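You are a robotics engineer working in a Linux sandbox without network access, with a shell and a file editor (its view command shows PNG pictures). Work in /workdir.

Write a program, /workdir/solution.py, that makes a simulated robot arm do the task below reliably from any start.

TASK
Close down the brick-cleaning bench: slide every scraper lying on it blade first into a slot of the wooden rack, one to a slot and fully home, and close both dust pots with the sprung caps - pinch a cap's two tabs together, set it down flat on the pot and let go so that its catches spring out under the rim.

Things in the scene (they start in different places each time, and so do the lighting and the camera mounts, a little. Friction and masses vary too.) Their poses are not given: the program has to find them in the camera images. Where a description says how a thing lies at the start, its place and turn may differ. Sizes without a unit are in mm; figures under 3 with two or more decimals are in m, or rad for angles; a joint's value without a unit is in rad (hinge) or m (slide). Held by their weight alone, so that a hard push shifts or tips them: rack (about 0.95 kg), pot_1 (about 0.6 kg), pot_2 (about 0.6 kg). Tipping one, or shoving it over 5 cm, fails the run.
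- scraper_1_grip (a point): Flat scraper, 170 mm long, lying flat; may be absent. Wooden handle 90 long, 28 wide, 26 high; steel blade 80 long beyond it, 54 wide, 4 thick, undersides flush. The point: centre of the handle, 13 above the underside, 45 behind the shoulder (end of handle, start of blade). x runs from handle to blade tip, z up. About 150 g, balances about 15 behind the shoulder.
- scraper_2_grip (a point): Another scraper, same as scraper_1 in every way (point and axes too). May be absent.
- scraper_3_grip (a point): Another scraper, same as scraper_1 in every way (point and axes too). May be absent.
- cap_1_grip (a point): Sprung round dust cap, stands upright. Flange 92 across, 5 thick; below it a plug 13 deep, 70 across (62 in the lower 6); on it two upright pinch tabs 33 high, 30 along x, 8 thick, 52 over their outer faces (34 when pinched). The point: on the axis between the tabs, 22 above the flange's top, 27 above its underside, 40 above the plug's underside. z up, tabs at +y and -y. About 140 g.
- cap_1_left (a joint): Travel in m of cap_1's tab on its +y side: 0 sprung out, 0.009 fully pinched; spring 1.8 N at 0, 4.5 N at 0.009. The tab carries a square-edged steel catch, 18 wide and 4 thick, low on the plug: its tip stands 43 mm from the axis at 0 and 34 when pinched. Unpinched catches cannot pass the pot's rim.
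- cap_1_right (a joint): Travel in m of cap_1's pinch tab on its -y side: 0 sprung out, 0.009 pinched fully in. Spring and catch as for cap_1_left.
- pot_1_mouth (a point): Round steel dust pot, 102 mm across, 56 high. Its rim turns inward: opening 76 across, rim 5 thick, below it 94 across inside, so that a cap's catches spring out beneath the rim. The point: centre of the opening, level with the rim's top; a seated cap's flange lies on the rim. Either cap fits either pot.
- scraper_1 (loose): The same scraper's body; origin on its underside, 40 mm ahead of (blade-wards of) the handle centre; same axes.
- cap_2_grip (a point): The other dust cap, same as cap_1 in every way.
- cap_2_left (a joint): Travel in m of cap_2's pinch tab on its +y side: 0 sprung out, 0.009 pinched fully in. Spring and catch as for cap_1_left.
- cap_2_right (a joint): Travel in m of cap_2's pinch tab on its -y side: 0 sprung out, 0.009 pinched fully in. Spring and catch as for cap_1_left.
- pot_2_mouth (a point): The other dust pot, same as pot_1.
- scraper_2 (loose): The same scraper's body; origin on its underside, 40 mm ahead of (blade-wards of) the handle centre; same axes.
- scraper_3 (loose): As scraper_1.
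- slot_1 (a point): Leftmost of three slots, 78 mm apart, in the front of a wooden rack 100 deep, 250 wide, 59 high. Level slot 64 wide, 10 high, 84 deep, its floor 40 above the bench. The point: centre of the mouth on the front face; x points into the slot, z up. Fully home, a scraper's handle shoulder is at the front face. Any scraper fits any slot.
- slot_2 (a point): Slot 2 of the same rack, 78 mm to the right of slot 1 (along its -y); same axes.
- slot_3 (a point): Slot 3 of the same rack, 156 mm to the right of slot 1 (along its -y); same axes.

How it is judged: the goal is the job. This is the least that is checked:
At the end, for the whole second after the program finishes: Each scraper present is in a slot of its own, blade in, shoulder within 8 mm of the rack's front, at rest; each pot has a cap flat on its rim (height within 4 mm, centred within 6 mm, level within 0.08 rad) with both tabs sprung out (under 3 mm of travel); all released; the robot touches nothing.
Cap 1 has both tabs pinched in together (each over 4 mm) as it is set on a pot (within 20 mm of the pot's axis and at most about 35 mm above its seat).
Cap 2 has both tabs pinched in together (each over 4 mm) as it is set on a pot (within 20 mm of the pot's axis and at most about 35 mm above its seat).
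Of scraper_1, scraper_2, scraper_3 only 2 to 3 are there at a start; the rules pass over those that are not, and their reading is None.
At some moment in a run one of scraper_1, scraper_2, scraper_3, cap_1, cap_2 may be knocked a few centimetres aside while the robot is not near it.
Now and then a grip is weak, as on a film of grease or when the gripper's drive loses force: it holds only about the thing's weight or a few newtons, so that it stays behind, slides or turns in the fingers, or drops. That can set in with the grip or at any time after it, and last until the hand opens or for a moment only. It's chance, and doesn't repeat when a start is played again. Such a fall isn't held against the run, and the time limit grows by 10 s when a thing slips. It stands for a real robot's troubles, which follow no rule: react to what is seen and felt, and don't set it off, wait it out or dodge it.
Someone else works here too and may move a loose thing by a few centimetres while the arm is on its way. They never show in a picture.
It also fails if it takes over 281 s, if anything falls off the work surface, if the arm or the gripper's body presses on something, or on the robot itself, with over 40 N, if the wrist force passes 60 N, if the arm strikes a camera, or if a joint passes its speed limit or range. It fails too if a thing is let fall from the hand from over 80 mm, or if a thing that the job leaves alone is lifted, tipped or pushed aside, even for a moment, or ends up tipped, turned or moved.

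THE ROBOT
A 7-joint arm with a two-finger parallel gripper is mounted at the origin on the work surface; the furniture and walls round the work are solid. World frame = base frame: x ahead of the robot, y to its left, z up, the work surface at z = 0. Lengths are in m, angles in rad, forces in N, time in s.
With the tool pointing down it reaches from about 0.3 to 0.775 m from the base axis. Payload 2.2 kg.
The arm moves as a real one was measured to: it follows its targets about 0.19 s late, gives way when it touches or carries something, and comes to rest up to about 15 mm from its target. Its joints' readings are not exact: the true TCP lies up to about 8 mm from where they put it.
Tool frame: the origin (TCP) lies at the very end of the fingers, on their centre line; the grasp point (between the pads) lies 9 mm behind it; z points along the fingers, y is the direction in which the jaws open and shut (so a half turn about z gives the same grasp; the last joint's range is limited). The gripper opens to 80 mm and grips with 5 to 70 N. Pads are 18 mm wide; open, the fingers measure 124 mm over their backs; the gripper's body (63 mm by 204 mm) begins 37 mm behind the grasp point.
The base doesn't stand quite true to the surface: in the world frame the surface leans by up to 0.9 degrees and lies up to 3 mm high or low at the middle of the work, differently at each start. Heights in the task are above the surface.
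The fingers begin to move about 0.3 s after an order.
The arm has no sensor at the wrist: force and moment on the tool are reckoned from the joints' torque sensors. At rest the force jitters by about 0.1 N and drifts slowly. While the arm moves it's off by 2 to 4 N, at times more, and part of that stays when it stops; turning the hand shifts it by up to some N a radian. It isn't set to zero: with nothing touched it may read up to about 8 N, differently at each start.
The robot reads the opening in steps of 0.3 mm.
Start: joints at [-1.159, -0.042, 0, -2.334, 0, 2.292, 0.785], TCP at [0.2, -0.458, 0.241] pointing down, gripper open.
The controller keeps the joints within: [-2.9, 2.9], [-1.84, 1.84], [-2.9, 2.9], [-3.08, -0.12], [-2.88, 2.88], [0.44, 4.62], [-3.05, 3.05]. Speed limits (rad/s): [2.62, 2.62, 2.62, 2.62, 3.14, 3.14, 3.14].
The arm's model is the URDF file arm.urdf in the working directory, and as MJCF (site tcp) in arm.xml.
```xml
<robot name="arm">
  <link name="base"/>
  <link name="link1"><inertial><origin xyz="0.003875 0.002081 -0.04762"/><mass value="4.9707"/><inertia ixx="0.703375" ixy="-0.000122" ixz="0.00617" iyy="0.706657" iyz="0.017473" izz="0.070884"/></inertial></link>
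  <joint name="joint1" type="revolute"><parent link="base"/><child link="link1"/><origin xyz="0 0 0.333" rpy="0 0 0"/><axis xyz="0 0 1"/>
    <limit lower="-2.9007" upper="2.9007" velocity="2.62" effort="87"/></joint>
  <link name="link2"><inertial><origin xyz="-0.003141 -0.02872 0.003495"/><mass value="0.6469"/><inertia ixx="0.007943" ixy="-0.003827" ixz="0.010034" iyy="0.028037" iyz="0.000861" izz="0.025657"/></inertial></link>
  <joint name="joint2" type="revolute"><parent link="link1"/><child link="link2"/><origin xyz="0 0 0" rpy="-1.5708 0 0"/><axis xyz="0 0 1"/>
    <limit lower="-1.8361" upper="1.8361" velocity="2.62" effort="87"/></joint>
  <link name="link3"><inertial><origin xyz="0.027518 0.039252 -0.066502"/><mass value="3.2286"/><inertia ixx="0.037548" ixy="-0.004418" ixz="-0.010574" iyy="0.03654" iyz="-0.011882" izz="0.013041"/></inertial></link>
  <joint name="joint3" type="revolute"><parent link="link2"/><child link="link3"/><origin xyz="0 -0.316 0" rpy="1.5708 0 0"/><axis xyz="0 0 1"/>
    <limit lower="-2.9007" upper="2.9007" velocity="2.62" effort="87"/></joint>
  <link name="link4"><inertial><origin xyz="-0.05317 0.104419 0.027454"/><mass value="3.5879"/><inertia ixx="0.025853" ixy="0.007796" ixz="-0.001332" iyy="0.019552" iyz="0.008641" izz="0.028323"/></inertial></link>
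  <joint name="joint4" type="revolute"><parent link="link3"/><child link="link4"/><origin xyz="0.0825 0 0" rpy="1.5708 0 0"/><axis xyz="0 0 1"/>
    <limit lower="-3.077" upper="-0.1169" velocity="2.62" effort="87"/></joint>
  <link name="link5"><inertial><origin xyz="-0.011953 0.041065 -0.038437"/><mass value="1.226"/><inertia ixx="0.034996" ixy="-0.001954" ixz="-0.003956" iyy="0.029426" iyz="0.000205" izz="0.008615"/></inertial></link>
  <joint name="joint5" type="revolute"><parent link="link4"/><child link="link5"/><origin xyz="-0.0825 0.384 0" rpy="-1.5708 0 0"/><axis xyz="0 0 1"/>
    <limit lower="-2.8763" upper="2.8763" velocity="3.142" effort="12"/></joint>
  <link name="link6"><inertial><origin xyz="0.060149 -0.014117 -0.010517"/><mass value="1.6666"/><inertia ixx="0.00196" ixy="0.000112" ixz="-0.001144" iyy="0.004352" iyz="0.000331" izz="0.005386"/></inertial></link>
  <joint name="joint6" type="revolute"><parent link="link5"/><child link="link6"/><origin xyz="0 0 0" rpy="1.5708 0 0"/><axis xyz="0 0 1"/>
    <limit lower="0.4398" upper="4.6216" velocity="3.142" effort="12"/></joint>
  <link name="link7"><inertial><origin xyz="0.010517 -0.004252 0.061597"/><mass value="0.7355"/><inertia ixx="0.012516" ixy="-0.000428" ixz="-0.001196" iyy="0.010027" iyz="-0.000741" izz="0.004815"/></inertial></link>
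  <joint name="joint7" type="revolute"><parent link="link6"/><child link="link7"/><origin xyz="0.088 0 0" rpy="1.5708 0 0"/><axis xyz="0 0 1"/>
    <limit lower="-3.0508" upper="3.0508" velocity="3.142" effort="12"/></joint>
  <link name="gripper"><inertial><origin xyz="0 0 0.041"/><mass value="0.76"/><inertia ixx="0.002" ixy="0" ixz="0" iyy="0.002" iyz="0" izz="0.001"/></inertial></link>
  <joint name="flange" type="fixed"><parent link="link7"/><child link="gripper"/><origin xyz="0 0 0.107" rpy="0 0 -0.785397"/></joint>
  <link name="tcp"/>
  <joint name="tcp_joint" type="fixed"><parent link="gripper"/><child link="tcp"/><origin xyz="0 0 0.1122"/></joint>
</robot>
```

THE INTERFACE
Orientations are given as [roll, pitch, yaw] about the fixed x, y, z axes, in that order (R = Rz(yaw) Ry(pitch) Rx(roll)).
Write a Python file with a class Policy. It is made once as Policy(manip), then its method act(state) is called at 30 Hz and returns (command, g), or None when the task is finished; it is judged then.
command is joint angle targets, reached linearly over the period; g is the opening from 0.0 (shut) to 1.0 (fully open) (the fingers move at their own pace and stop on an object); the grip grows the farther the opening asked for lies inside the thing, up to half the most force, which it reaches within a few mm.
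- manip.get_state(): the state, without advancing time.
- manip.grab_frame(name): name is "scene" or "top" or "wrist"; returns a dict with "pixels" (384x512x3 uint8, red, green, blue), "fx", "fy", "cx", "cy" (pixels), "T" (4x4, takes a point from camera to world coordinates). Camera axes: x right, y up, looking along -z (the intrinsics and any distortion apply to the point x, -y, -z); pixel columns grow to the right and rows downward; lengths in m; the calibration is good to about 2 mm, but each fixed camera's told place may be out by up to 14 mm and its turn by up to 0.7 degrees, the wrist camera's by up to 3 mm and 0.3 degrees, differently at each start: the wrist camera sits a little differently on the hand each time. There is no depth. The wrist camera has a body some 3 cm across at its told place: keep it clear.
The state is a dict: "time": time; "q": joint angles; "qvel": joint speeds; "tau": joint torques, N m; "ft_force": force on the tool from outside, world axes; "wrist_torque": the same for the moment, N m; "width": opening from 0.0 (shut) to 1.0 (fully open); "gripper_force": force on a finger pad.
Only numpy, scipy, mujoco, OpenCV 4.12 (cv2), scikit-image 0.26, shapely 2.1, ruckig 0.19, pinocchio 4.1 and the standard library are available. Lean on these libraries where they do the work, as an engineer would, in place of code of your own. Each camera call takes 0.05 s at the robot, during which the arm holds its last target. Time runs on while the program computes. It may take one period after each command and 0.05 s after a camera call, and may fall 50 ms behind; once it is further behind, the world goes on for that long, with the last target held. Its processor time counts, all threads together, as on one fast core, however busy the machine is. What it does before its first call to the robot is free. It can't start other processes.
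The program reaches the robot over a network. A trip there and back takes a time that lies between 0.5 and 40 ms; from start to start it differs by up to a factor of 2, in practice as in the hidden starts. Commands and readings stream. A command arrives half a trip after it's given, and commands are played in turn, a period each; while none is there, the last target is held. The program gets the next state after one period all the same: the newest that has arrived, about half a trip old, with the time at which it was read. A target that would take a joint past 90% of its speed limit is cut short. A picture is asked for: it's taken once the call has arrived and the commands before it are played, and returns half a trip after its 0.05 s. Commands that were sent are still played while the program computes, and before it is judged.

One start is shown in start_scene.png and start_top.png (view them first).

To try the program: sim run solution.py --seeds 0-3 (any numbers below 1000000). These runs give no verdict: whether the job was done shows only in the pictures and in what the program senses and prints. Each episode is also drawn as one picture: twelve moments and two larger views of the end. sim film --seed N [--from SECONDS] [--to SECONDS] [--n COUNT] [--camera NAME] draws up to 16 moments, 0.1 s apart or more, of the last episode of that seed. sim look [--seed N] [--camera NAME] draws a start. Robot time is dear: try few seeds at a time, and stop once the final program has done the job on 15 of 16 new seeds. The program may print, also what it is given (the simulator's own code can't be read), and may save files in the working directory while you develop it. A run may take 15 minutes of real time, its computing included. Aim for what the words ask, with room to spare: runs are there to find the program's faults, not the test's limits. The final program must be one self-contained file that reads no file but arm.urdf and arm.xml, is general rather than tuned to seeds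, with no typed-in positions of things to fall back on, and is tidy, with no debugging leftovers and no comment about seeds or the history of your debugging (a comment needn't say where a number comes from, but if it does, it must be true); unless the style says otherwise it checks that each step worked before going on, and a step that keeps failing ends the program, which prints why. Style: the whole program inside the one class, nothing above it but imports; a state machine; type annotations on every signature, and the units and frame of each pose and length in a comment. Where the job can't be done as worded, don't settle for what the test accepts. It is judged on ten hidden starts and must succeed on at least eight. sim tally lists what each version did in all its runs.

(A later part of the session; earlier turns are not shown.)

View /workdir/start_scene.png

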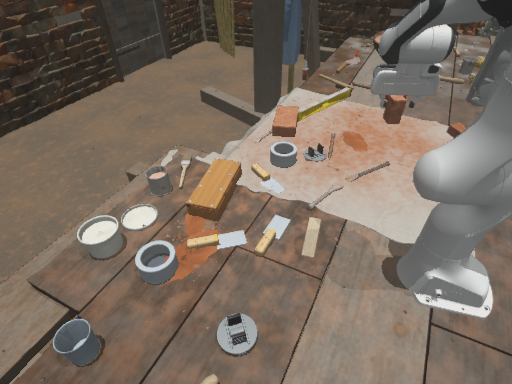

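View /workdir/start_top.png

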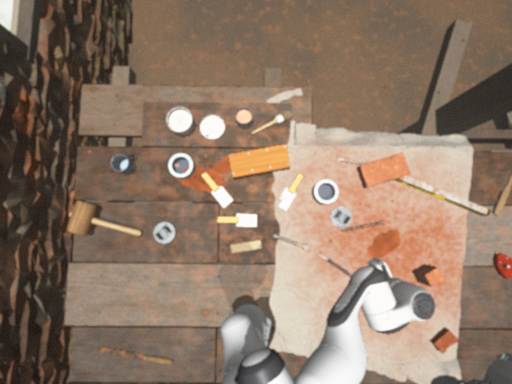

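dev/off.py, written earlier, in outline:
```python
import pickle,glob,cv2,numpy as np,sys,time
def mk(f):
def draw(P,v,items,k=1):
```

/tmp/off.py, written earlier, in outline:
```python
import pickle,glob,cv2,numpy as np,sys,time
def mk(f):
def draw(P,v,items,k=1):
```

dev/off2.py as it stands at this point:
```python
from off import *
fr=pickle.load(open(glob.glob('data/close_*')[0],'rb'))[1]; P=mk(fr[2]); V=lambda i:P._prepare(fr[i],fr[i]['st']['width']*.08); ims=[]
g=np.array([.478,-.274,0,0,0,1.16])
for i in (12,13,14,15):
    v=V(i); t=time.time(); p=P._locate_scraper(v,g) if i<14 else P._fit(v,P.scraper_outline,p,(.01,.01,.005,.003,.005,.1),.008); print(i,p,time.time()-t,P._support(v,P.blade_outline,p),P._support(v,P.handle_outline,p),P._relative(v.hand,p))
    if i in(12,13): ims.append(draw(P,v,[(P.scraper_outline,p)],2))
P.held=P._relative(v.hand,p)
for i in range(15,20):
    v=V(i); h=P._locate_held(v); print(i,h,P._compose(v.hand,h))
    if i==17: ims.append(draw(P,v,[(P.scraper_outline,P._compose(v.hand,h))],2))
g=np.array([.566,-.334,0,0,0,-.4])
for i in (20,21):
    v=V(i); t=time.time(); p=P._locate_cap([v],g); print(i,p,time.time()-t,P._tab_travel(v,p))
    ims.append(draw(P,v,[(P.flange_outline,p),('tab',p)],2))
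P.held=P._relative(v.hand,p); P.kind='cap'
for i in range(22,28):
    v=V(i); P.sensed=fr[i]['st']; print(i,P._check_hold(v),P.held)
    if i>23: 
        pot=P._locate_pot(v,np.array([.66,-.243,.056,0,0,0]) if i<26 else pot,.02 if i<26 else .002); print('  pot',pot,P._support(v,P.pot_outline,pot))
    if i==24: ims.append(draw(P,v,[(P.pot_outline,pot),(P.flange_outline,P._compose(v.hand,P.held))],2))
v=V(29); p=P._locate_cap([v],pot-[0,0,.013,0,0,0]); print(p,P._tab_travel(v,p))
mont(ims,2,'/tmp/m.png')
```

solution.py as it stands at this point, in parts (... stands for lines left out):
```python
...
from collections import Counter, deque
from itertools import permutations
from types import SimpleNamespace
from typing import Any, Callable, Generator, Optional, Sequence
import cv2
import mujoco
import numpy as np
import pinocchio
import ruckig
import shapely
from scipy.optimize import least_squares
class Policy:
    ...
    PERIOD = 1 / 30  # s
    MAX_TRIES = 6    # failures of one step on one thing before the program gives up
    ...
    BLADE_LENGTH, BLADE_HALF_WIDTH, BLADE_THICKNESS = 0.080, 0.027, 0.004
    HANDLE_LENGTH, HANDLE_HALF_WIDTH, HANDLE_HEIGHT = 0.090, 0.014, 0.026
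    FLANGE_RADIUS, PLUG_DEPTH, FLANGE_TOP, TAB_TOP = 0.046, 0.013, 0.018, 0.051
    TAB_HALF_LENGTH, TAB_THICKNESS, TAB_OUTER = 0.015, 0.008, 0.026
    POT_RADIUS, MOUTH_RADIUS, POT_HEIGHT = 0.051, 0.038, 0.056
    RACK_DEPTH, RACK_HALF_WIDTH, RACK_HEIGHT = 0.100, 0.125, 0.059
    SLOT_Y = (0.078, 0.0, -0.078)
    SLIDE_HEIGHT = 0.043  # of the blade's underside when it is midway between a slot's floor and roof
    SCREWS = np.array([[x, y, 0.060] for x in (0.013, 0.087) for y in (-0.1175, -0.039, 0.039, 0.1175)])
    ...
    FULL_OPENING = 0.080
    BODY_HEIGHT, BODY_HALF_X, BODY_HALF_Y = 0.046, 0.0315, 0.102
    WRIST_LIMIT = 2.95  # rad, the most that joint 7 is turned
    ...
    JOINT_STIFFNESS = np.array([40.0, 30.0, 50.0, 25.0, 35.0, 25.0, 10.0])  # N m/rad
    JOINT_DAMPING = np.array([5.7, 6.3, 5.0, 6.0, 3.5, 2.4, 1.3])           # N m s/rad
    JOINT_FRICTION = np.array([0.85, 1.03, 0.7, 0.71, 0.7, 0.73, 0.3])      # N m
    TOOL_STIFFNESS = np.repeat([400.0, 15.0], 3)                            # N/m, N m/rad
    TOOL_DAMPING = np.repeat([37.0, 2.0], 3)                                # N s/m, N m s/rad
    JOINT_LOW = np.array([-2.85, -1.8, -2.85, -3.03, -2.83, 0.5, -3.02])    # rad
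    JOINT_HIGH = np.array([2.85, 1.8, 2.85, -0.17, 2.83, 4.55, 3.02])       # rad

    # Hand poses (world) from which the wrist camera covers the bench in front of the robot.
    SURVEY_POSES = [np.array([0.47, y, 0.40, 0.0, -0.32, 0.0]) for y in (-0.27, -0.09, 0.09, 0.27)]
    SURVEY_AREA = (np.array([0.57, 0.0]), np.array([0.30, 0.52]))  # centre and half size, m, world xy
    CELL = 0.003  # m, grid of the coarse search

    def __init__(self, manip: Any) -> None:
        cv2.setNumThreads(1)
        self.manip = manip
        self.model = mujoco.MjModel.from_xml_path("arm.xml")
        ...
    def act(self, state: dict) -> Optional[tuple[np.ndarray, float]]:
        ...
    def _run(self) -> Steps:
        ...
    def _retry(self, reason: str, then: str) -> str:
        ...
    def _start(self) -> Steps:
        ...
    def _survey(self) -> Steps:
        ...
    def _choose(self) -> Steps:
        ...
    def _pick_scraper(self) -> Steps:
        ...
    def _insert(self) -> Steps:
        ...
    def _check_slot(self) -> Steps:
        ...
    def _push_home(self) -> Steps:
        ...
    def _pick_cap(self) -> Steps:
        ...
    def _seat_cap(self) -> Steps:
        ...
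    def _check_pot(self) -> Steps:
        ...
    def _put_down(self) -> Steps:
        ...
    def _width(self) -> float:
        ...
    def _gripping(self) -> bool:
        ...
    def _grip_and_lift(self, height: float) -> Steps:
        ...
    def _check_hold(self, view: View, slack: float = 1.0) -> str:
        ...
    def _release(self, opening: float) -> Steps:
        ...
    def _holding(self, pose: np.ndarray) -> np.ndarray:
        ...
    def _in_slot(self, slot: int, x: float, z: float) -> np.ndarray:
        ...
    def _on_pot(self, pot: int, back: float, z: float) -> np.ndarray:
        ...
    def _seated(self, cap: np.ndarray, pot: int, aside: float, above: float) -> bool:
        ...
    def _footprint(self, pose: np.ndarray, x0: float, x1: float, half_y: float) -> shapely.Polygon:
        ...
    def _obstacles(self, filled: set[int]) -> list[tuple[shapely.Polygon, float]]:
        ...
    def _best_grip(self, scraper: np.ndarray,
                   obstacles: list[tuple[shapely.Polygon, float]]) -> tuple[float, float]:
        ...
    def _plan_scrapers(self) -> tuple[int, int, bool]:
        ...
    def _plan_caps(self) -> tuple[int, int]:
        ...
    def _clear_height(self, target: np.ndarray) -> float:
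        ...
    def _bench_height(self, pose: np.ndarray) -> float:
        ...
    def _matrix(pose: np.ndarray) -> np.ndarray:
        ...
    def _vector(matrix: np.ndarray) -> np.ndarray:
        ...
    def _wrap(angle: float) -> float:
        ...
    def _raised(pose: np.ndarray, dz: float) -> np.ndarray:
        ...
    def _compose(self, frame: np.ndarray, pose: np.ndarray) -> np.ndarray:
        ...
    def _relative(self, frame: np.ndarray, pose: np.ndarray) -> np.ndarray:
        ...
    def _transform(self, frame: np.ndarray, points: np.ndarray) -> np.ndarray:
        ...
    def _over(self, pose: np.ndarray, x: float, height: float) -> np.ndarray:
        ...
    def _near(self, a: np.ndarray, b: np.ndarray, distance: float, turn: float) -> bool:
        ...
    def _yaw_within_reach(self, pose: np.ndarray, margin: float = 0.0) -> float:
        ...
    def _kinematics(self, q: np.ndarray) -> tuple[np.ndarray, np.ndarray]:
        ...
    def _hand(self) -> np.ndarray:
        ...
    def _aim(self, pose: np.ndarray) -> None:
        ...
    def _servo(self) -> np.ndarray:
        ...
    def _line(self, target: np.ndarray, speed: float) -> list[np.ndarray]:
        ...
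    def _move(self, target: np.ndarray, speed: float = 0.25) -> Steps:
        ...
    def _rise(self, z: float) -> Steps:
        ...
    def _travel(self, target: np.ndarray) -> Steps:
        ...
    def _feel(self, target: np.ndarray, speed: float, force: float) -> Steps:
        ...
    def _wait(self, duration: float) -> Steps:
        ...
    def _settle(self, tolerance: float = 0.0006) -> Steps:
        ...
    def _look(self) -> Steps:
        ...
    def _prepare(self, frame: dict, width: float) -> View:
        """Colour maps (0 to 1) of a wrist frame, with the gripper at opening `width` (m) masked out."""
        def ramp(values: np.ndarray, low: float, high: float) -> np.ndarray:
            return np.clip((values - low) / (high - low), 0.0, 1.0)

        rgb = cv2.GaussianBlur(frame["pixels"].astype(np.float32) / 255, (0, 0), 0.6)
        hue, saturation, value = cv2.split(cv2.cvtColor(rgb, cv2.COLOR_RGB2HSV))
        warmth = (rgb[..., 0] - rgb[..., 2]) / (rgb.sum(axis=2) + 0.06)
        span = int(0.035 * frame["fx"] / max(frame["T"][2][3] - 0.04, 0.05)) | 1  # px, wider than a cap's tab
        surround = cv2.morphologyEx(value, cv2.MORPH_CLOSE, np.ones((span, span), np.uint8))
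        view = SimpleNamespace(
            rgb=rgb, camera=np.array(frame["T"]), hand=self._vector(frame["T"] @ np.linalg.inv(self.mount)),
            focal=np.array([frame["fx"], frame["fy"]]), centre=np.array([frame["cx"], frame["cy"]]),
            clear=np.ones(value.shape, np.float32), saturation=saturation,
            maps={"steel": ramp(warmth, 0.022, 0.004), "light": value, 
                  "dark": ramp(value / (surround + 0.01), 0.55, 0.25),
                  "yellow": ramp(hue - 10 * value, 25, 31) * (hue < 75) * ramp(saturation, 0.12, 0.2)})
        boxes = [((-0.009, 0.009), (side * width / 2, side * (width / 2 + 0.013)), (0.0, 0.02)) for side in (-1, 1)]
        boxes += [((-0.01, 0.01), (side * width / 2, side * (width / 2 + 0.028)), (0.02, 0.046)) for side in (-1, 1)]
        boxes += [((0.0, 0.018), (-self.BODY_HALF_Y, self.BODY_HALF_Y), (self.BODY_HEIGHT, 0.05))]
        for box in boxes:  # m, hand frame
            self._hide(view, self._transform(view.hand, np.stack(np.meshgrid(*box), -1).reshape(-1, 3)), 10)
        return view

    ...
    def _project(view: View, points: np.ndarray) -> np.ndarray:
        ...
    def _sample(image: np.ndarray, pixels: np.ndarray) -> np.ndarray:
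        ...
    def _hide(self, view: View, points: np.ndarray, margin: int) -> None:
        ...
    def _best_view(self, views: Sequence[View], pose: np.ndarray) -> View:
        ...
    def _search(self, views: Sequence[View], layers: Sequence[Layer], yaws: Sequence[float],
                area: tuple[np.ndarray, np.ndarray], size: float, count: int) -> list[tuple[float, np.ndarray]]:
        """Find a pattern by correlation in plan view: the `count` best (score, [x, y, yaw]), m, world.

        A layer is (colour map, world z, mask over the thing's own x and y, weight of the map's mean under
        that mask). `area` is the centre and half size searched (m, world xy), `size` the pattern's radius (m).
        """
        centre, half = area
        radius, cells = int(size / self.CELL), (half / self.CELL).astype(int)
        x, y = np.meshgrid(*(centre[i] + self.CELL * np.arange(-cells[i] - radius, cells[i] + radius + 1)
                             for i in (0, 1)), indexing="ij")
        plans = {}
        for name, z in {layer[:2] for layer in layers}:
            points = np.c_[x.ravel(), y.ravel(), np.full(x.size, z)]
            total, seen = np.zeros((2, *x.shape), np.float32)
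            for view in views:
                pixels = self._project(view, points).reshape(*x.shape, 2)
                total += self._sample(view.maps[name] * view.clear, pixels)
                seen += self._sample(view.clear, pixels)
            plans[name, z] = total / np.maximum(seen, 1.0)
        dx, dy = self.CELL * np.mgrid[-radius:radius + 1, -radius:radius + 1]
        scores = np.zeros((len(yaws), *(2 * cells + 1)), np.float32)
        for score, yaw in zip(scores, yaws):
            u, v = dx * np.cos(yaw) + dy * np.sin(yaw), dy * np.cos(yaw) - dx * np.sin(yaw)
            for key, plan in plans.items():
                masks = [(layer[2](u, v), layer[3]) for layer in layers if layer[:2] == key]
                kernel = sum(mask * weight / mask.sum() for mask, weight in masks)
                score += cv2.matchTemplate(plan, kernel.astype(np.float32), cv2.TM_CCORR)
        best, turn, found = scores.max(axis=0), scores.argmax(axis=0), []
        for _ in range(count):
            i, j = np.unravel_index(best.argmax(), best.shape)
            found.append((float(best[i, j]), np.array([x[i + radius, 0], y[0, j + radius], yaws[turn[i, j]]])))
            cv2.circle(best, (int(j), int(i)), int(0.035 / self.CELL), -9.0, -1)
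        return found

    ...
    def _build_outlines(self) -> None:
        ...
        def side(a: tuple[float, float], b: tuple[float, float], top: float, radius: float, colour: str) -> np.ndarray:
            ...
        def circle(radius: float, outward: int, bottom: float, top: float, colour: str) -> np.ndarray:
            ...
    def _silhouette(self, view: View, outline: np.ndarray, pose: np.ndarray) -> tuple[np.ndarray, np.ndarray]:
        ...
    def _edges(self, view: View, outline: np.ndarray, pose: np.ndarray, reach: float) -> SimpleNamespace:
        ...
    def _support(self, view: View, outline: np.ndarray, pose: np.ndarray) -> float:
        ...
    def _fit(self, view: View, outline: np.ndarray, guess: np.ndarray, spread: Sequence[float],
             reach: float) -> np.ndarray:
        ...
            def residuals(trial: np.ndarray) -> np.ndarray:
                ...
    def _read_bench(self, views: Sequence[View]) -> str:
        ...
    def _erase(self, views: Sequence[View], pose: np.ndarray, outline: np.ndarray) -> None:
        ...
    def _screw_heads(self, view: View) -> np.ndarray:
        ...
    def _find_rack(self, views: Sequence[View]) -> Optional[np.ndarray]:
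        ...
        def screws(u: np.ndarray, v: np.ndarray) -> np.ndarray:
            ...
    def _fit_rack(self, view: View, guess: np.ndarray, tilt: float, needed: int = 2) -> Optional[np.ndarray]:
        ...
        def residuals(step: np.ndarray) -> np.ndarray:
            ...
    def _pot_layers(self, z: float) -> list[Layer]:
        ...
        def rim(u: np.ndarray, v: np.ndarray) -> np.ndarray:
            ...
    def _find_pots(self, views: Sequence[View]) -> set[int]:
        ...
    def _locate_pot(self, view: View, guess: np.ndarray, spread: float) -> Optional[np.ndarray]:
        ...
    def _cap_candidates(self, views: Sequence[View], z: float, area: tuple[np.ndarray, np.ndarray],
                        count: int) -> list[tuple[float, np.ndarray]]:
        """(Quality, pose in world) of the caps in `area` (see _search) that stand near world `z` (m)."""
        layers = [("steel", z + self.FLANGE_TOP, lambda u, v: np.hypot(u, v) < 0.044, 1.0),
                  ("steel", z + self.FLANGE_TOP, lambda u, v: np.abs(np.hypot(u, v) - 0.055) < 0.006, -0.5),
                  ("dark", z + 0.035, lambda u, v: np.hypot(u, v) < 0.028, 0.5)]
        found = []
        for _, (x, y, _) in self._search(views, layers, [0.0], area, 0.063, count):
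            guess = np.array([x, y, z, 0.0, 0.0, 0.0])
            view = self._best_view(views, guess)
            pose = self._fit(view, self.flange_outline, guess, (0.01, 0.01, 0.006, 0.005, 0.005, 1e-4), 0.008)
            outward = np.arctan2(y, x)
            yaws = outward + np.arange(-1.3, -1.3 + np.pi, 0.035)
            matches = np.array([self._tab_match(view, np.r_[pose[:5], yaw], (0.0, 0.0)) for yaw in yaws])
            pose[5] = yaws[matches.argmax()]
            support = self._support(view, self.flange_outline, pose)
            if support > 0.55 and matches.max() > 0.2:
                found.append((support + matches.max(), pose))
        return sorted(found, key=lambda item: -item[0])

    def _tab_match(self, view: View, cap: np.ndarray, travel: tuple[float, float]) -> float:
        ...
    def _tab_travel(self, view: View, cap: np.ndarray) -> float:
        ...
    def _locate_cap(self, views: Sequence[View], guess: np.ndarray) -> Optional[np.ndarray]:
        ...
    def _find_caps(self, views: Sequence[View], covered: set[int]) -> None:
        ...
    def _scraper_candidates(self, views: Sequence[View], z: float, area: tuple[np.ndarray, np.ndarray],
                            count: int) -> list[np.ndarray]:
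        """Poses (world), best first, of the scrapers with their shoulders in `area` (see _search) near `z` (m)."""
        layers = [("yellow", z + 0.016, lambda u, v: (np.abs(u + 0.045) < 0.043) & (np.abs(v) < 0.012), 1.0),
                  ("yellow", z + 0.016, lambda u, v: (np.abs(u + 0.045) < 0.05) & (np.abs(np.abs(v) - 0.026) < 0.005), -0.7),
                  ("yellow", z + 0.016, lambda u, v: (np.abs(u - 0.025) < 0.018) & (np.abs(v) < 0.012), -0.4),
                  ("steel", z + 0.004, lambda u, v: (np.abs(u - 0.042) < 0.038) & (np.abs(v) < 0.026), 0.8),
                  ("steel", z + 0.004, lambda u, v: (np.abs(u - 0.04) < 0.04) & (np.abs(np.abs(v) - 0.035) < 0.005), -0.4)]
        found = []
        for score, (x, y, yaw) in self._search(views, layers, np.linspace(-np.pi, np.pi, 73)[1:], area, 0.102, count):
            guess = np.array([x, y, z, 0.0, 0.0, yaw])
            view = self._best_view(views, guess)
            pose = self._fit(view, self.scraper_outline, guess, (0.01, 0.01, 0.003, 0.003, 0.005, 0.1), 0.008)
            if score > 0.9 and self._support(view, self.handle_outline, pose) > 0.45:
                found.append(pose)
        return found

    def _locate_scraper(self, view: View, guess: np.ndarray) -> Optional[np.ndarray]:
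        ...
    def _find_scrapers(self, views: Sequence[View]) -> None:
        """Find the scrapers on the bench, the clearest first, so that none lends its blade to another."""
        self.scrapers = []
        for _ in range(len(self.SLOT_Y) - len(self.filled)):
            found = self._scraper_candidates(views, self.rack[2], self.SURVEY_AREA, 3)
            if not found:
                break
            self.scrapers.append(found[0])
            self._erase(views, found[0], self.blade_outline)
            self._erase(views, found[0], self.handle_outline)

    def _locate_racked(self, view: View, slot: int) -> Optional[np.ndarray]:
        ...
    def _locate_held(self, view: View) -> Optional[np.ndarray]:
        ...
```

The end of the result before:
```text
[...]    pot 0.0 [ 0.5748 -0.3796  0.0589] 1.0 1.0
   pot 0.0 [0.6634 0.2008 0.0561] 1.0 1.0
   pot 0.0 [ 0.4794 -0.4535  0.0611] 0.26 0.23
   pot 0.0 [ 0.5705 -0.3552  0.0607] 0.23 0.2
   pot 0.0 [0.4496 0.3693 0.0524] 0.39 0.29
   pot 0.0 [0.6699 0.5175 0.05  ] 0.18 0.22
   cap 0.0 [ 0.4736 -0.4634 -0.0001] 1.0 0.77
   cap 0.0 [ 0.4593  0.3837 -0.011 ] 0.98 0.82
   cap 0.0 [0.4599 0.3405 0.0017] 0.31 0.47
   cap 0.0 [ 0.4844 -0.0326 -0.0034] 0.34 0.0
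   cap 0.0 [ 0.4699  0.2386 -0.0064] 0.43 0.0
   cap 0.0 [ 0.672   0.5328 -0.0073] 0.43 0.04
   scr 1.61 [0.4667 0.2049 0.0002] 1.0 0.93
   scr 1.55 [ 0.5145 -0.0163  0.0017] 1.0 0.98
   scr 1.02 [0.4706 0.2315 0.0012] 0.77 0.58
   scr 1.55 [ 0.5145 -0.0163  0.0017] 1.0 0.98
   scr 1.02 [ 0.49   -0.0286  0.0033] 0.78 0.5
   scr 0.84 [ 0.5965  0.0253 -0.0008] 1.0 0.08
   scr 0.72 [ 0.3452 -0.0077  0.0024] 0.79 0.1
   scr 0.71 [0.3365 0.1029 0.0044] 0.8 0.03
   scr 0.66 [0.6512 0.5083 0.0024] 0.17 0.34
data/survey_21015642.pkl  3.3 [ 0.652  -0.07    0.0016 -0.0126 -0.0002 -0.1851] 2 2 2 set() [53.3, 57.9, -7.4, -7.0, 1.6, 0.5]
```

```bash
cd /workdir; cat > dev/off3.py <<'EOF'
from off import *
ims=[]
for fn in sorted(glob.glob('data/survey_*')+glob.glob('data/close_*')):
    fr=pickle.load(open(fn,'rb'))[1]; P=mk(fr[2]); v=P._prepare(fr[3],.08)
    ims.append(cv2.resize((np.dstack([v.maps['steel'],v.maps['yellow'],v.maps['dark']])*(.5+.5*v.clear[...,None])*255).astype(np.uint8),None,fx=1,fy=1))
    if 'close' in fn: print(fr[3]['pixels'][120:165:6,275:322:6].reshape(8,-1))
mont(ims,3,'/tmp/m.png')
EOF
python dev/off3.py
```

View /tmp/m.png

```text
[[204 181 174 160 152 158 157 153 156 167 161 165 176 165 168 175 166 169 173 162 170 201 164 153]
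 [176 168 174 177 168 175  74  62  60 153 147 150 173 166 170 175 167 171 174 164 168 179 171 175]
 [174 167 170  88  79  77 115 105 108 176 167 173 169 159 165 139 131 132 165 157 158 175 167 171]
 [147 137 141  77  66  65 177 168 171 127 119 122 173 164 167 178 168 173  91  83  81  81  71  66]
 [ 98  86  85 120 112 113 169 162 167 174 167 170 154 146 150 137 130 130  73  58  54 173 165 171]
 [177 168 174 162 152 157 167 158 164 115 105 106 175 167 173  79  67  63  76  63  58 176 168 173]
 [179 169 173 177 169 172 174 166 171 166 158 161 154 146 149  97  88  87 177 167 173 174 167 171]
 [195 154 137 179 170 176 177 169 174 175 167 170 178 172 175 177 168 172 177 166 172 198 156 142]]
```

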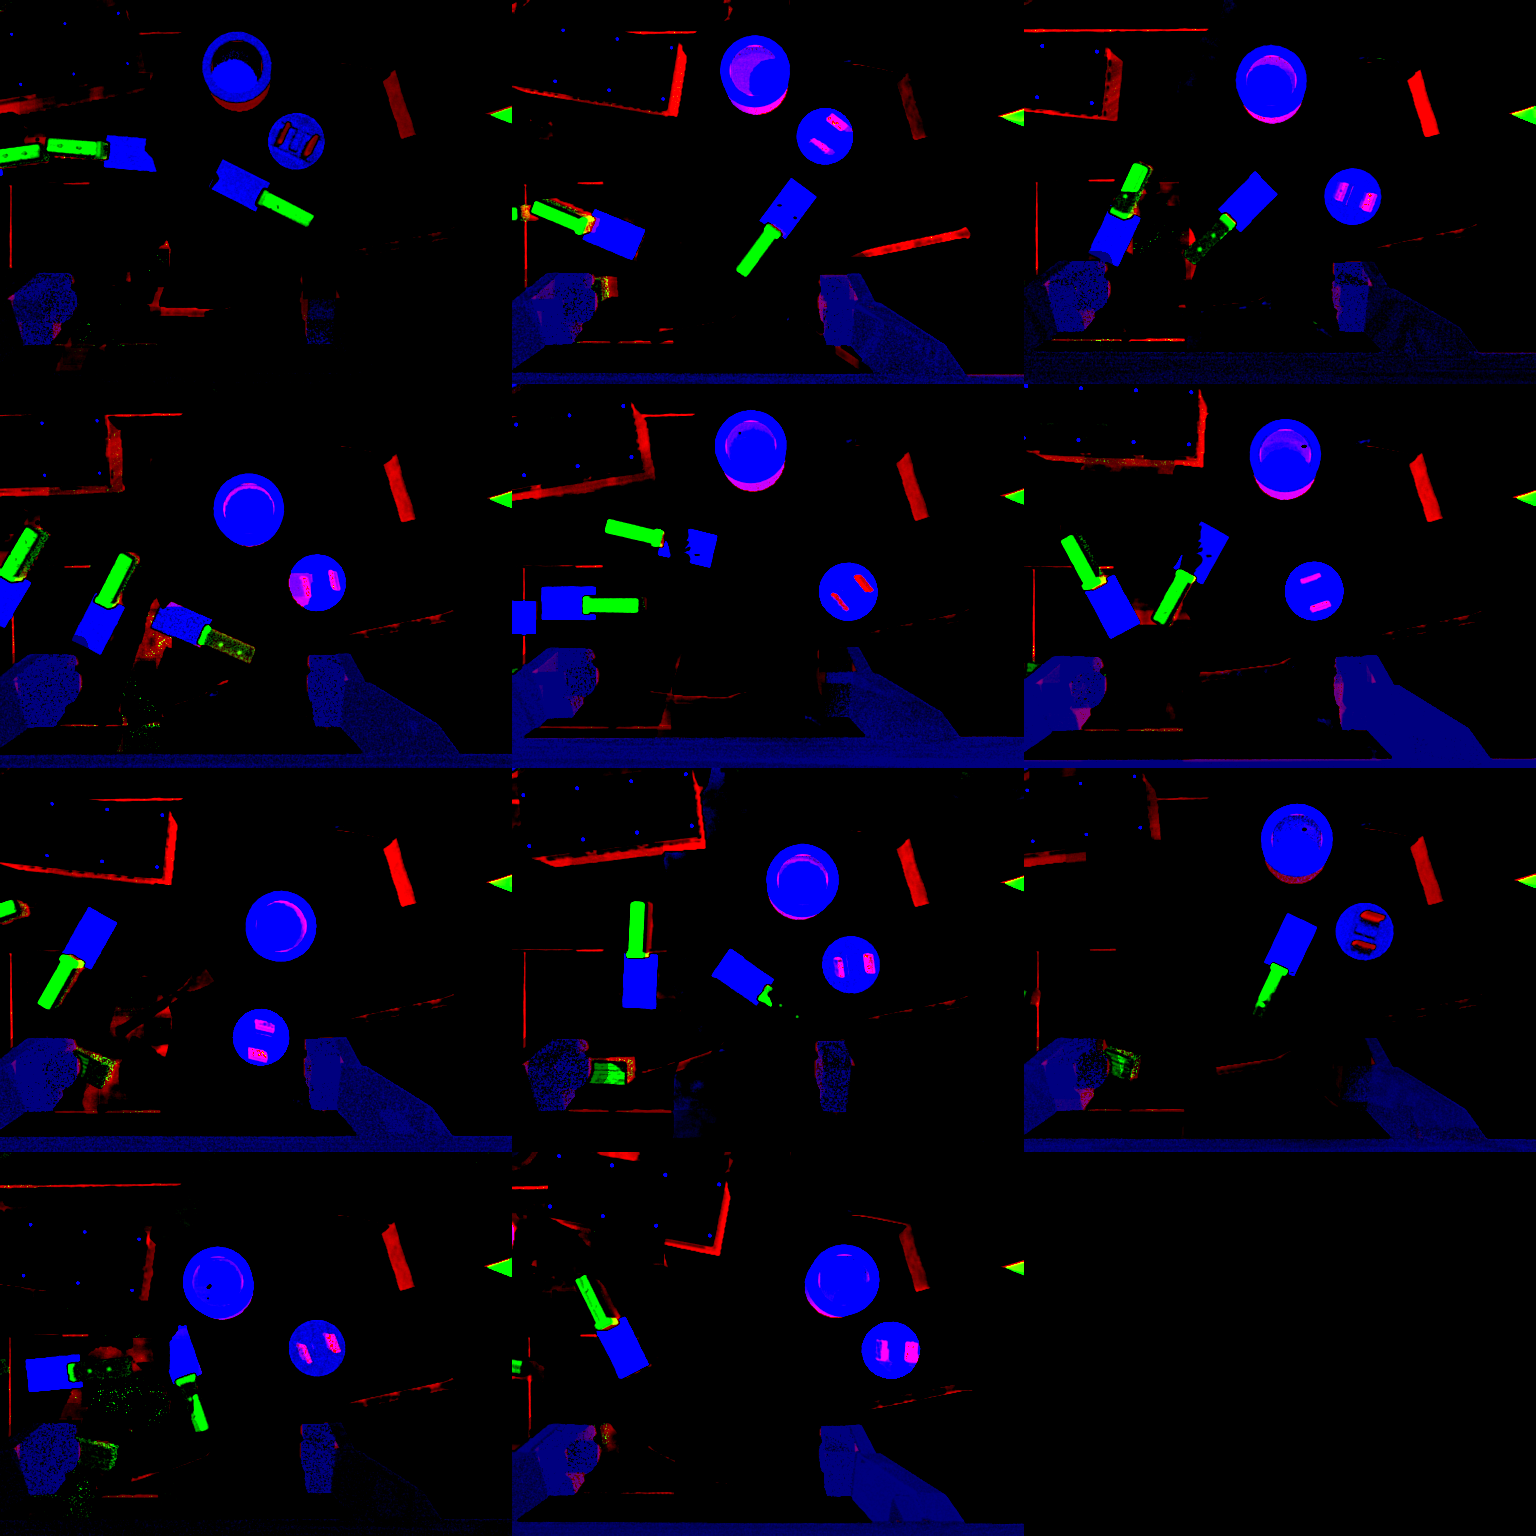

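```bash
cd /workdir; cat > dev/off4.py <<'EOF'
from off import *
D={k:[] for k in['handle','blade','cap','rack','bg']}
for fn in sorted(glob.glob('data/survey_*')):
    fr=pickle.load(open(fn,'rb'))[1]; P=mk(fr[2]); vs=[P._prepare(f,.08) for f in fr[3:6]]; P._read_bench(vs)
    def S(k,pose,pts):
        for v in vs:
            uv=P._project(v,P._transform(pose,pts))[None]; D[k].append(P._sample(v.rgb,uv)[0][P._sample(v.clear,uv)[0]>.99])
    for p in P.scrapers:
        S('handle',p,np.mgrid[-.08:-.015:25j,-.005:.005:4j,.024:.024:1j].reshape(3,-1).T); S('blade',p,np.mgrid[.02:.07:10j,-.018:.018:6j,.004:.004:1j].reshape(3,-1).T)
    for p in P.caps: S('cap',p,np.array([[s*.036,y,.018] for s in(-1,1) for y in np.linspace(-.015,.015,20)]))
    S('rack',P.rack,np.mgrid[.025:.075:8j,-.11:.11:20j,.059:.059:1j].reshape(3,-1).T)
    S('bg',np.zeros(6),np.mgrid[.33:.7:50j,-.5:.45:90j,0:0:1j].reshape(3,-1).T)
cols={'bg':(170,170,170),'rack':(0,120,255),'handle':(0,170,0),'blade':(255,0,0),'cap':(200,0,200)}
out=[]
for fx in [lambda c,h:(h[:,0]/70,h[:,2]),lambda c,h:(h[:,0]/70,h[:,1]),lambda c,h:(((c[:,0]-c[:,2])/(c.sum(1)+.06)+.06)/.16,h[:,2])]:
    im=np.full((640,640,3),255,np.uint8)
    for k,col in cols.items():
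        c=np.vstack(D[k]); h=cv2.cvtColor(c[None],cv2.COLOR_RGB2HSV)[0]; x,y=fx(c,h); ok=(x>0)&(x<1)
        im[(639-y[ok]*639).astype(int).clip(0,639),(x[ok]*639).astype(int)]=col
    n=7 if len(out)<2 else 8
    for i in range(n): cv2.line(im,(int(i*640/n),0),(int(i*640/n),640),(0,0,0))
    out.append(im)
cv2.imwrite('/tmp/m.png',np.hstack(out))
EOF
python dev/off4.py
```

View /tmp/m.png

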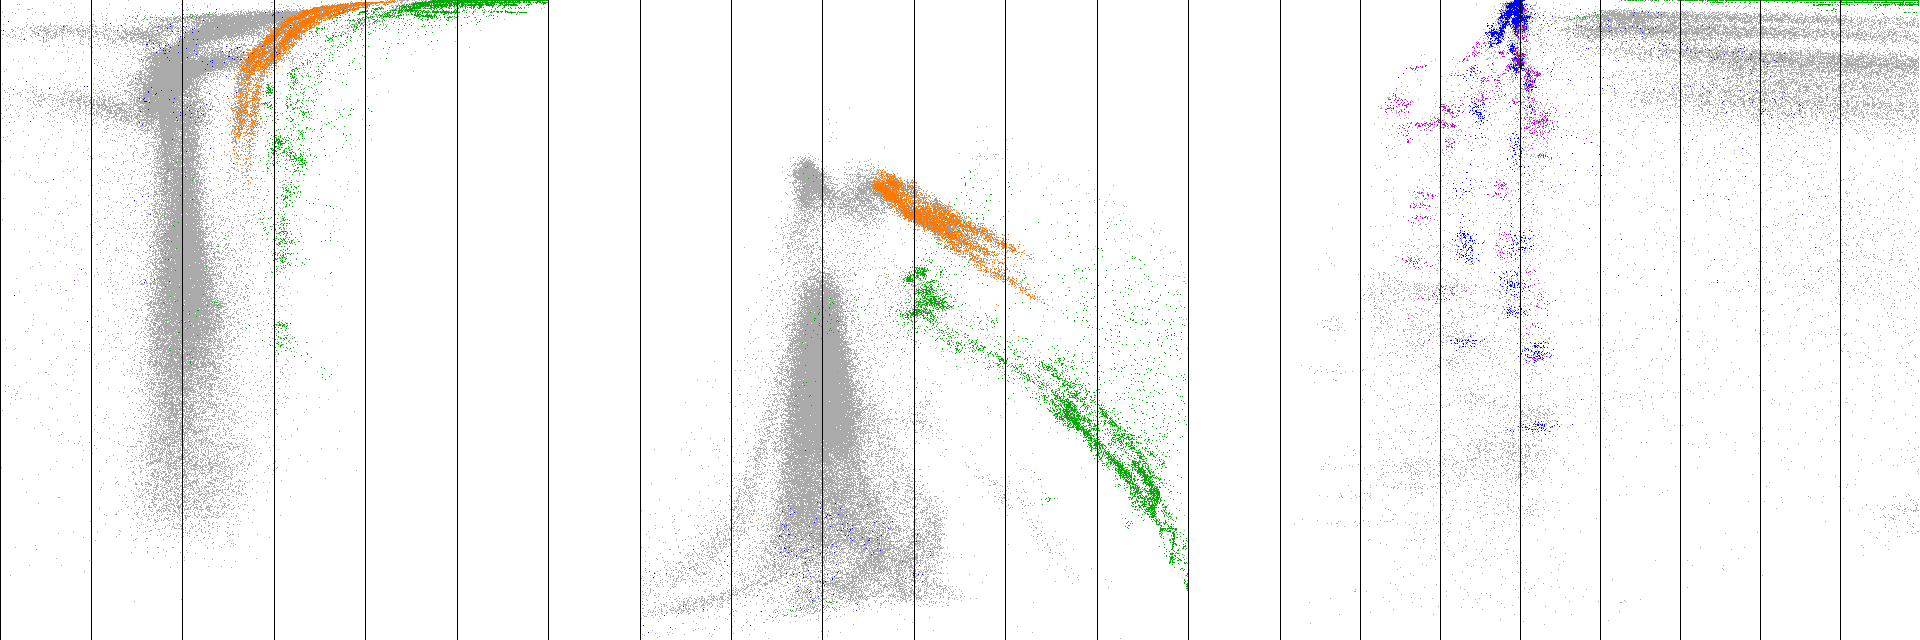

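```bash
cd /workdir; python - <<'EOF'
exec(open('dev/ed.py').read())
rep('ramp(warmth, 0.022, 0.004), "light": value, \n','ramp(warmth, 0.026, 0.009), "light": value, "yellow": yellow, "edge": ramp(slope, 0.1, 0.4),\n')
rep(''' 0.55, 0.25),
                  "yellow": ramp(hue - 10 * value, 25, 31) * (hue < 75) * ramp(saturation, 0.12, 0.2)})''',''' 0.65, 0.3)})''')
rep('''        span = int(''','''        yellow = (ramp(hue + 36 * saturation, 43, 48) * ramp(hue, 24, 28) * (hue < 70) * ramp(saturation, 0.04, 0.1)
                  * (1 - 0.6 * ramp(hue + 100 * saturation, 90, 96)))  # the last factor tones down the orange rack
        slope = np.sqrt((cv2.Sobel(rgb, -1, 1, 0) ** 2 + cv2.Sobel(rgb, -1, 0, 1) ** 2).sum(axis=2))
        span = int(''')
rep('''                  ("dark", z + 0.035, lambda u, v: np.hypot(u, v) < 0.028, 0.5)]''','''                  ("edge", z + self.FLANGE_TOP, lambda u, v: np.abs(np.hypot(u, v) - 0.046) < 0.002, 0.7),
                  ("dark", z + 0.035, lambda u, v: np.hypot(u, v) < 0.028, 0.5)]''')
rep("int(0.035 / self.CELL)","int(0.045 / self.CELL)")
rep("np.array([0.30, 0.52])","np.array([0.30, 0.57])")
rep("(np.abs(u + 0.045) < 0.043) & (np.abs(v) < 0.012), 1.0","(np.abs(u + 0.048) < 0.04) & (np.abs(v) < 0.012), 1.0")
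rep('''            if score > 0.9 and self._support(view, self.handle_outline, pose) > 0.45:
''','''            support = [self._support(view, outline, pose) for outline in (self.handle_outline, self.blade_outline)]
            if score + np.mean(support) > 1.6 and min(support) > 0.3:
''')
rep("self._scraper_candidates(views, self.rack[2], self.SURVEY_AREA, 3)","self._scraper_candidates(views, self.rack[2], self.SURVEY_AREA, 2)")
rep("support > 0.55 and matches.max() > 0.2","support > 0.6 and matches.max() > 0.3")
EOF
sed -e 's/^            if support > 0.6 and matches/            print("   cap",round(_,2),round(support,2),matches.max().round(2),end=";")\n&/' -e 's/^            if score + np.mean/            print("\\n   scr",round(score,2),pose[:2],np.round(support,2),end=";")\n&/'  solution.py > /tmp/solution.py; python /tmp/off.py; python dev/off2.py
```

```text
   cap 0.0 1.0 0.82;   cap 0.0 1.0 0.62;   cap 0.0 0.42 0.03;   cap 0.0 0.48 0.0;   cap 0.0 0.39 0.0;   cap 0.0 0.18 0.0;
   scr 1.61 [ 0.477  -0.2777] [0.98 0.98];
   scr 1.57 [0.5447 0.1555] [0.99 0.93];
   scr 1.57 [0.5447 0.1555] [0.99 0.93];
   scr 1.47 [ 0.5549 -0.0333] [0.99 0.8 ];
   scr 1.46 [ 0.5549 -0.0333] [0.99 0.8 ];
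   scr 0.85 [0.5655 0.0658] [0.98 0.35];data/close_20898271.pkl  4.36 [ 0.6378  0.0255  0.0006 -0.0065  0.0113  0.1861] 2 2 3 set() [58.6, 51.3, -2.8, -3.7, -6.1, 2.4, -1.7]
   cap 0.0 1.0 0.77;   cap 0.0 1.0 0.79;   cap 0.0 0.4 0.12;   cap 0.0 0.49 0.0;   cap 0.0 0.37 0.02;   cap 0.0 0.34 0.04;
   scr 1.74 [0.4562 0.2087] [1.   0.93];
   scr 1.64 [0.4333 0.0134] [0.62 0.95];
   scr 1.65 [0.4333 0.0134] [0.62 0.95];
   scr 1.63 [ 0.4271 -0.283 ] [1. 1.];
   scr 1.63 [ 0.4271 -0.283 ] [1. 1.];
   scr 1.0 [0.3311 0.1171] [0.86 0.02];data/survey_20956723.pkl  2.99 [ 0.6271 -0.0026  0.0023  0.0009  0.0007 -0.1614] 2 2 3 set() [51.4, 57.5, -5.5, -2.5, 1.0, 0.5, -1.6]
   cap 0.0 1.0 0.83;   cap 0.0 1.0 0.81;   cap 0.0 0.46 0.15;   cap 0.0 0.41 0.0;   cap 0.0 0.34 0.05;   cap 0.0 0.26 0.14;
   scr 1.52 [ 0.442  -0.1964] [1.   0.98];
   scr 1.49 [ 0.45   -0.0173] [0.99 0.97];
   scr 1.49 [ 0.45   -0.0173] [0.99 0.97];
   scr 0.98 [0.3774 0.0168] [0.43 0.82];
   scr 0.82 [0.3143 0.0292] [0.88 0.09];
   scr 0.75 [0.3797 0.5387] [0.69 0.68];data/survey_20957344.pkl  2.38 [ 0.6182  0.1196  0.004   0.0025 -0.     -0.106 ] 2 2 2 set() [57.9, 52.7, -7.2, -15.8, -1.0, -0.2]
   cap 0.0 1.0 0.79;   cap 0.0 1.0 0.7;   cap 0.0 0.48 0.04;   cap 0.0 0.4 0.01;   cap 0.0 0.32 0.13;   cap 0.0 0.34 0.32;
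   scr 1.64 [ 0.3928 -0.1872] [1.   0.92];
   scr 1.46 [0.4893 0.1242] [0.94 0.93];
   scr 1.46 [0.4893 0.1242] [0.94 0.93];
   scr 1.44 [ 0.4439 -0.0308] [1. 1.];
   scr 1.44 [ 0.4439 -0.0308] [1. 1.];
   scr 0.83 [ 0.5308 -0.0764] [1.   0.04];data/survey_20958561.pkl  2.4 [ 0.6183  0.0688  0.0036  0.0035 -0.0013  0.0401] 2 2 3 set() [54.0, 58.1, -8.5, -9.7, -3.9, 0.0, -1.5]
   cap 0.0 1.0 0.84;   cap 0.0 1.0 0.8;   cap 0.0 0.52 0.12;   cap 0.0 0.34 0.13;   cap 0.0 0.47 0.03;   cap 0.0 0.28 0.32;
   scr 1.7 [0.4274 0.1878] [0.86 0.94];
   scr 1.57 [0.445  0.0162] [0.93 0.97];
   scr 1.57 [0.445  0.0162] [0.93 0.97];
   scr 1.31 [ 0.5465 -0.1067] [1.   0.67];
   scr 1.31 [ 0.5465 -0.1067] [1.   0.67];
   scr 1.0 [0.3264 0.1558] [0.8 0. ];data/survey_20958608.pkl  4.21 [ 0.627   0.0369  0.0017 -0.0057  0.0086  0.1624] 2 2 3 set() [57.7, 53.3, -5.0, -9.4, 2.0, -1.4, 0.1]
   cap 0.0 1.0 0.88;   cap 0.0 1.0 0.84;   cap 0.0 0.48 0.09;   cap 0.0 0.17 0.13;   cap 0.0 0.34 0.03;   cap 0.0 0.27 0.0;
   scr 1.75 [0.3871 0.2703] [0.94 0.94];
   scr 1.71 [0.4715 0.0146] [1.   0.94];
   scr 1.71 [0.4715 0.0146] [1.   0.94];
   scr 1.36 [ 0.4954 -0.1274] [0.98 0.79];
   scr 1.36 [ 0.4954 -0.1274] [0.98 0.79];
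   scr 0.89 [ 0.4094 -0.0867] [0.99 0.  ];data/survey_20982177.pkl  3.74 [ 0.667  -0.0241  0.0059 -0.0022  0.0054 -0.0452] 2 2 3 set() [57.5, 54.0, -6.3, -8.1, 1.0, 1.2, 0.6]
   cap 0.0 1.0 0.81;   cap 0.0 1.0 0.87;   cap 0.0 0.41 0.08;   cap 0.0 0.36 0.08;   cap 0.0 0.34 0.0;   cap 0.0 0.34 0.28;
   scr 1.62 [0.5479 0.1868] [0.79 0.91];
   scr 1.47 [0.4942 0.0151] [1.   0.93];
   scr 1.47 [0.4942 0.0151] [1.   0.93];
   scr 0.81 [0.4144 0.0599] [1.   0.16];
   scr 0.66 [0.6496 0.5223] [0.  0.4];
   scr 0.58 [0.6738 0.5635] [0.04 0.4 ];data/survey_20988569.pkl  4.62 [ 0.6207 -0.0118  0.006   0.0022  0.0007 -0.1026] 2 2 2 set() [57.8, 52.4, -8.4, -2.9, 2.7, 0.7]
   cap 0.0 1.0 0.8;   cap 0.0 1.0 0.8;   cap 0.0 0.38 0.14;   cap 0.0 0.53 0.18;   cap 0.0 0.19 0.02;   cap 0.0 0.32 0.14;
   scr 1.7 [ 0.435 -0.263] [1.   0.98];
   scr 0.96 [ 0.4899 -0.0661] [0.9  0.93];
   scr 0.96 [ 0.4899 -0.0661] [0.9  0.93];
   scr 0.76 [ 0.415  -0.0598] [0.04 0.91];data/survey_21001278.pkl  1.93 [ 0.6521 -0.0473  0.0026 -0.0064  0.0038  0.1181] 2 2 2 {1} [55.5, 57.8, -0.7, -6.9, -1.5, -0.2]
   cap 0.0 1.0 0.82;   cap 0.0 1.0 0.72;   cap 0.0 0.52 0.08;   cap 0.0 0.52 0.0;   cap 0.0 0.36 0.0;   cap 0.0 0.2 0.13;
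   scr 1.7 [ 0.4748 -0.274 ] [0.95 1.  ];
   scr 1.69 [0.4519 0.2126] [1.   0.93];
   scr 1.69 [0.4519 0.2126] [1.   0.93];
   scr 0.95 [0.4325 0.1184] [0.77 0.08];
   scr 0.72 [0.3824 0.5406] [0.67 0.15];
   scr 0.71 [0.3599 0.0861] [0.89 0.07];data/survey_21001420.pkl  2.37 [ 0.651   0.043   0.0011 -0.0077  0.0052  0.1184] 2 2 2 set() [55.2, 57.8, -6.7, -9.6, -0.4, 1.3]
   cap 0.0 1.0 0.75;   cap 0.0 1.0 0.8;   cap 0.0 0.47 0.05;   cap 0.0 0.4 0.28;   cap 0.0 0.33 0.02;   cap 0.0 0.31 0.21;
   scr 1.69 [0.4412 0.2218] [1.   0.93];
   scr 1.57 [0.4448 0.0196] [1.   0.97];
   scr 1.57 [0.4448 0.0196] [1.   0.97];
   scr 1.53 [ 0.4314 -0.1609] [1.   0.63];
   scr 1.53 [ 0.4314 -0.1609] [1.   0.63];
   scr 0.94 [ 0.3476 -0.1929] [1.   0.15];data/survey_21005034.pkl  5.32 [ 0.5686  0.0244  0.0015  0.0025  0.004  -0.1332] 2 2 3 set() [52.2, 58.1, -9.5, -3.3, 0.2, 0.3, -3.0]
   cap 0.0 1.0 0.8;   cap 0.0 0.98 0.81;   cap 0.0 0.36 0.1;   cap 0.0 0.36 0.0;   cap 0.0 0.41 0.08;   cap 0.0 0.33 0.05;
   scr 1.7 [0.4667 0.2049] [1.   0.93];
   scr 1.64 [ 0.5145 -0.0163] [1.   0.98];
   scr 1.64 [ 0.5145 -0.0163] [1.   0.98];
   scr 0.92 [0.5966 0.0253] [1.   0.08];
   scr 0.88 [ 0.3443 -0.0146] [0.83 0.09];
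   scr 0.87 [0.3362 0.108 ] [0.81 0.03];data/survey_21015642.pkl  4.01 [ 0.652  -0.07    0.0016 -0.0126 -0.0002 -0.1851] 2 2 2 set() [53.3, 57.9, -7.0, -7.5, 1.7, 0.5]
12 [ 0.4765 -0.2775  0.0017 -0.0004  0.0011  1.1047] 0.7631392478942871 0.8842975206611571 0.8888888888888888 [ 0.0175  0.0001 -0.1181 -0.0002  0.0014 -0.0618]
13 [ 0.4766 -0.2761  0.0008 -0.0002  0.0015  1.104 ] 0.7944579124450684 0.9090909090909091 1.0 [ 0.0196  0.0005 -0.0499  0.001   0.0013 -0.0619]
14 [ 0.4756 -0.2777  0.0011  0.0001  0.0022  1.1057] 0.03764224052429199 0.9886363636363636 1.0 [ 0.0174  0.0009 -0.0113  0.0001  0.0025 -0.0606]
15 [ 0.4748 -0.2773  0.0012  0.0001  0.0041  1.1129] 0.02530050277709961 1.0 0.0 [ 0.0175  0.0017 -0.011  -0.0002  0.0043 -0.0533]
15 [ 0.0179  0.0015 -0.0103 -0.0002  0.0265 -0.0494] [ 0.4751 -0.2769  0.0019  0.0001  0.0262  1.1167]
16 [ 0.0179  0.0015 -0.0104 -0.0002  0.0245 -0.0492] [ 0.4762 -0.2782  0.1056 -0.0008  0.0247  1.1162]
17 [ 0.0179  0.0013 -0.0102 -0.0002  0.0169 -0.0511] [ 0.6555  0.0326  0.1497 -0.0002  0.0178  0.1129]
18 [ 0.0178  0.0014 -0.0103 -0.0002  0.0146 -0.0516] [ 0.5697  0.0181  0.0975  0.0216 -0.3849  0.1069]
19 [ 0.0178  0.0014 -0.0101 -0.0002  0.017  -0.0522] [ 0.5373  0.0134  0.0501 -0.0001  0.0178  0.1123]
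20 [ 0.5623 -0.332   0.0002 -0.0008  0.0005 -0.3615] 0.2008211612701416 0.001
21 [ 0.5622 -0.3305  0.0012 -0.002   0.0005 -0.2215] 0.2522757053375244 0.0
22  [-0.0045  0.002  -0.0301 -0.0016  0.0012  0.1786]
23  [-0.0045  0.002  -0.0301 -0.0017  0.001   0.1786]
24  [-0.0043  0.002  -0.0303 -0.0017  0.0009  0.1786]
  pot [ 0.6655 -0.2416  0.0568 -0.      0.     -0.    ] 1.0
25  [-0.005   0.0018 -0.0296 -0.0018  0.0004  0.1786]
  pot [ 0.665  -0.2418  0.0569 -0.      0.      0.    ] 1.0
26  [-0.005   0.0018 -0.0295 -0.0018 -0.0002  0.1786]
  pot [ 0.6645 -0.2419  0.0569 -0.      0.      0.    ] 1.0
27  [-0.0038  0.0019 -0.0308 -0.0018  0.0001  0.1786]
  pot [ 0.6645 -0.2417  0.0569 -0.      0.      0.    ] 0.8222222222222222
[ 0.6579 -0.2412  0.0542 -0.0006  0.0009 -0.3528] 0.001
```

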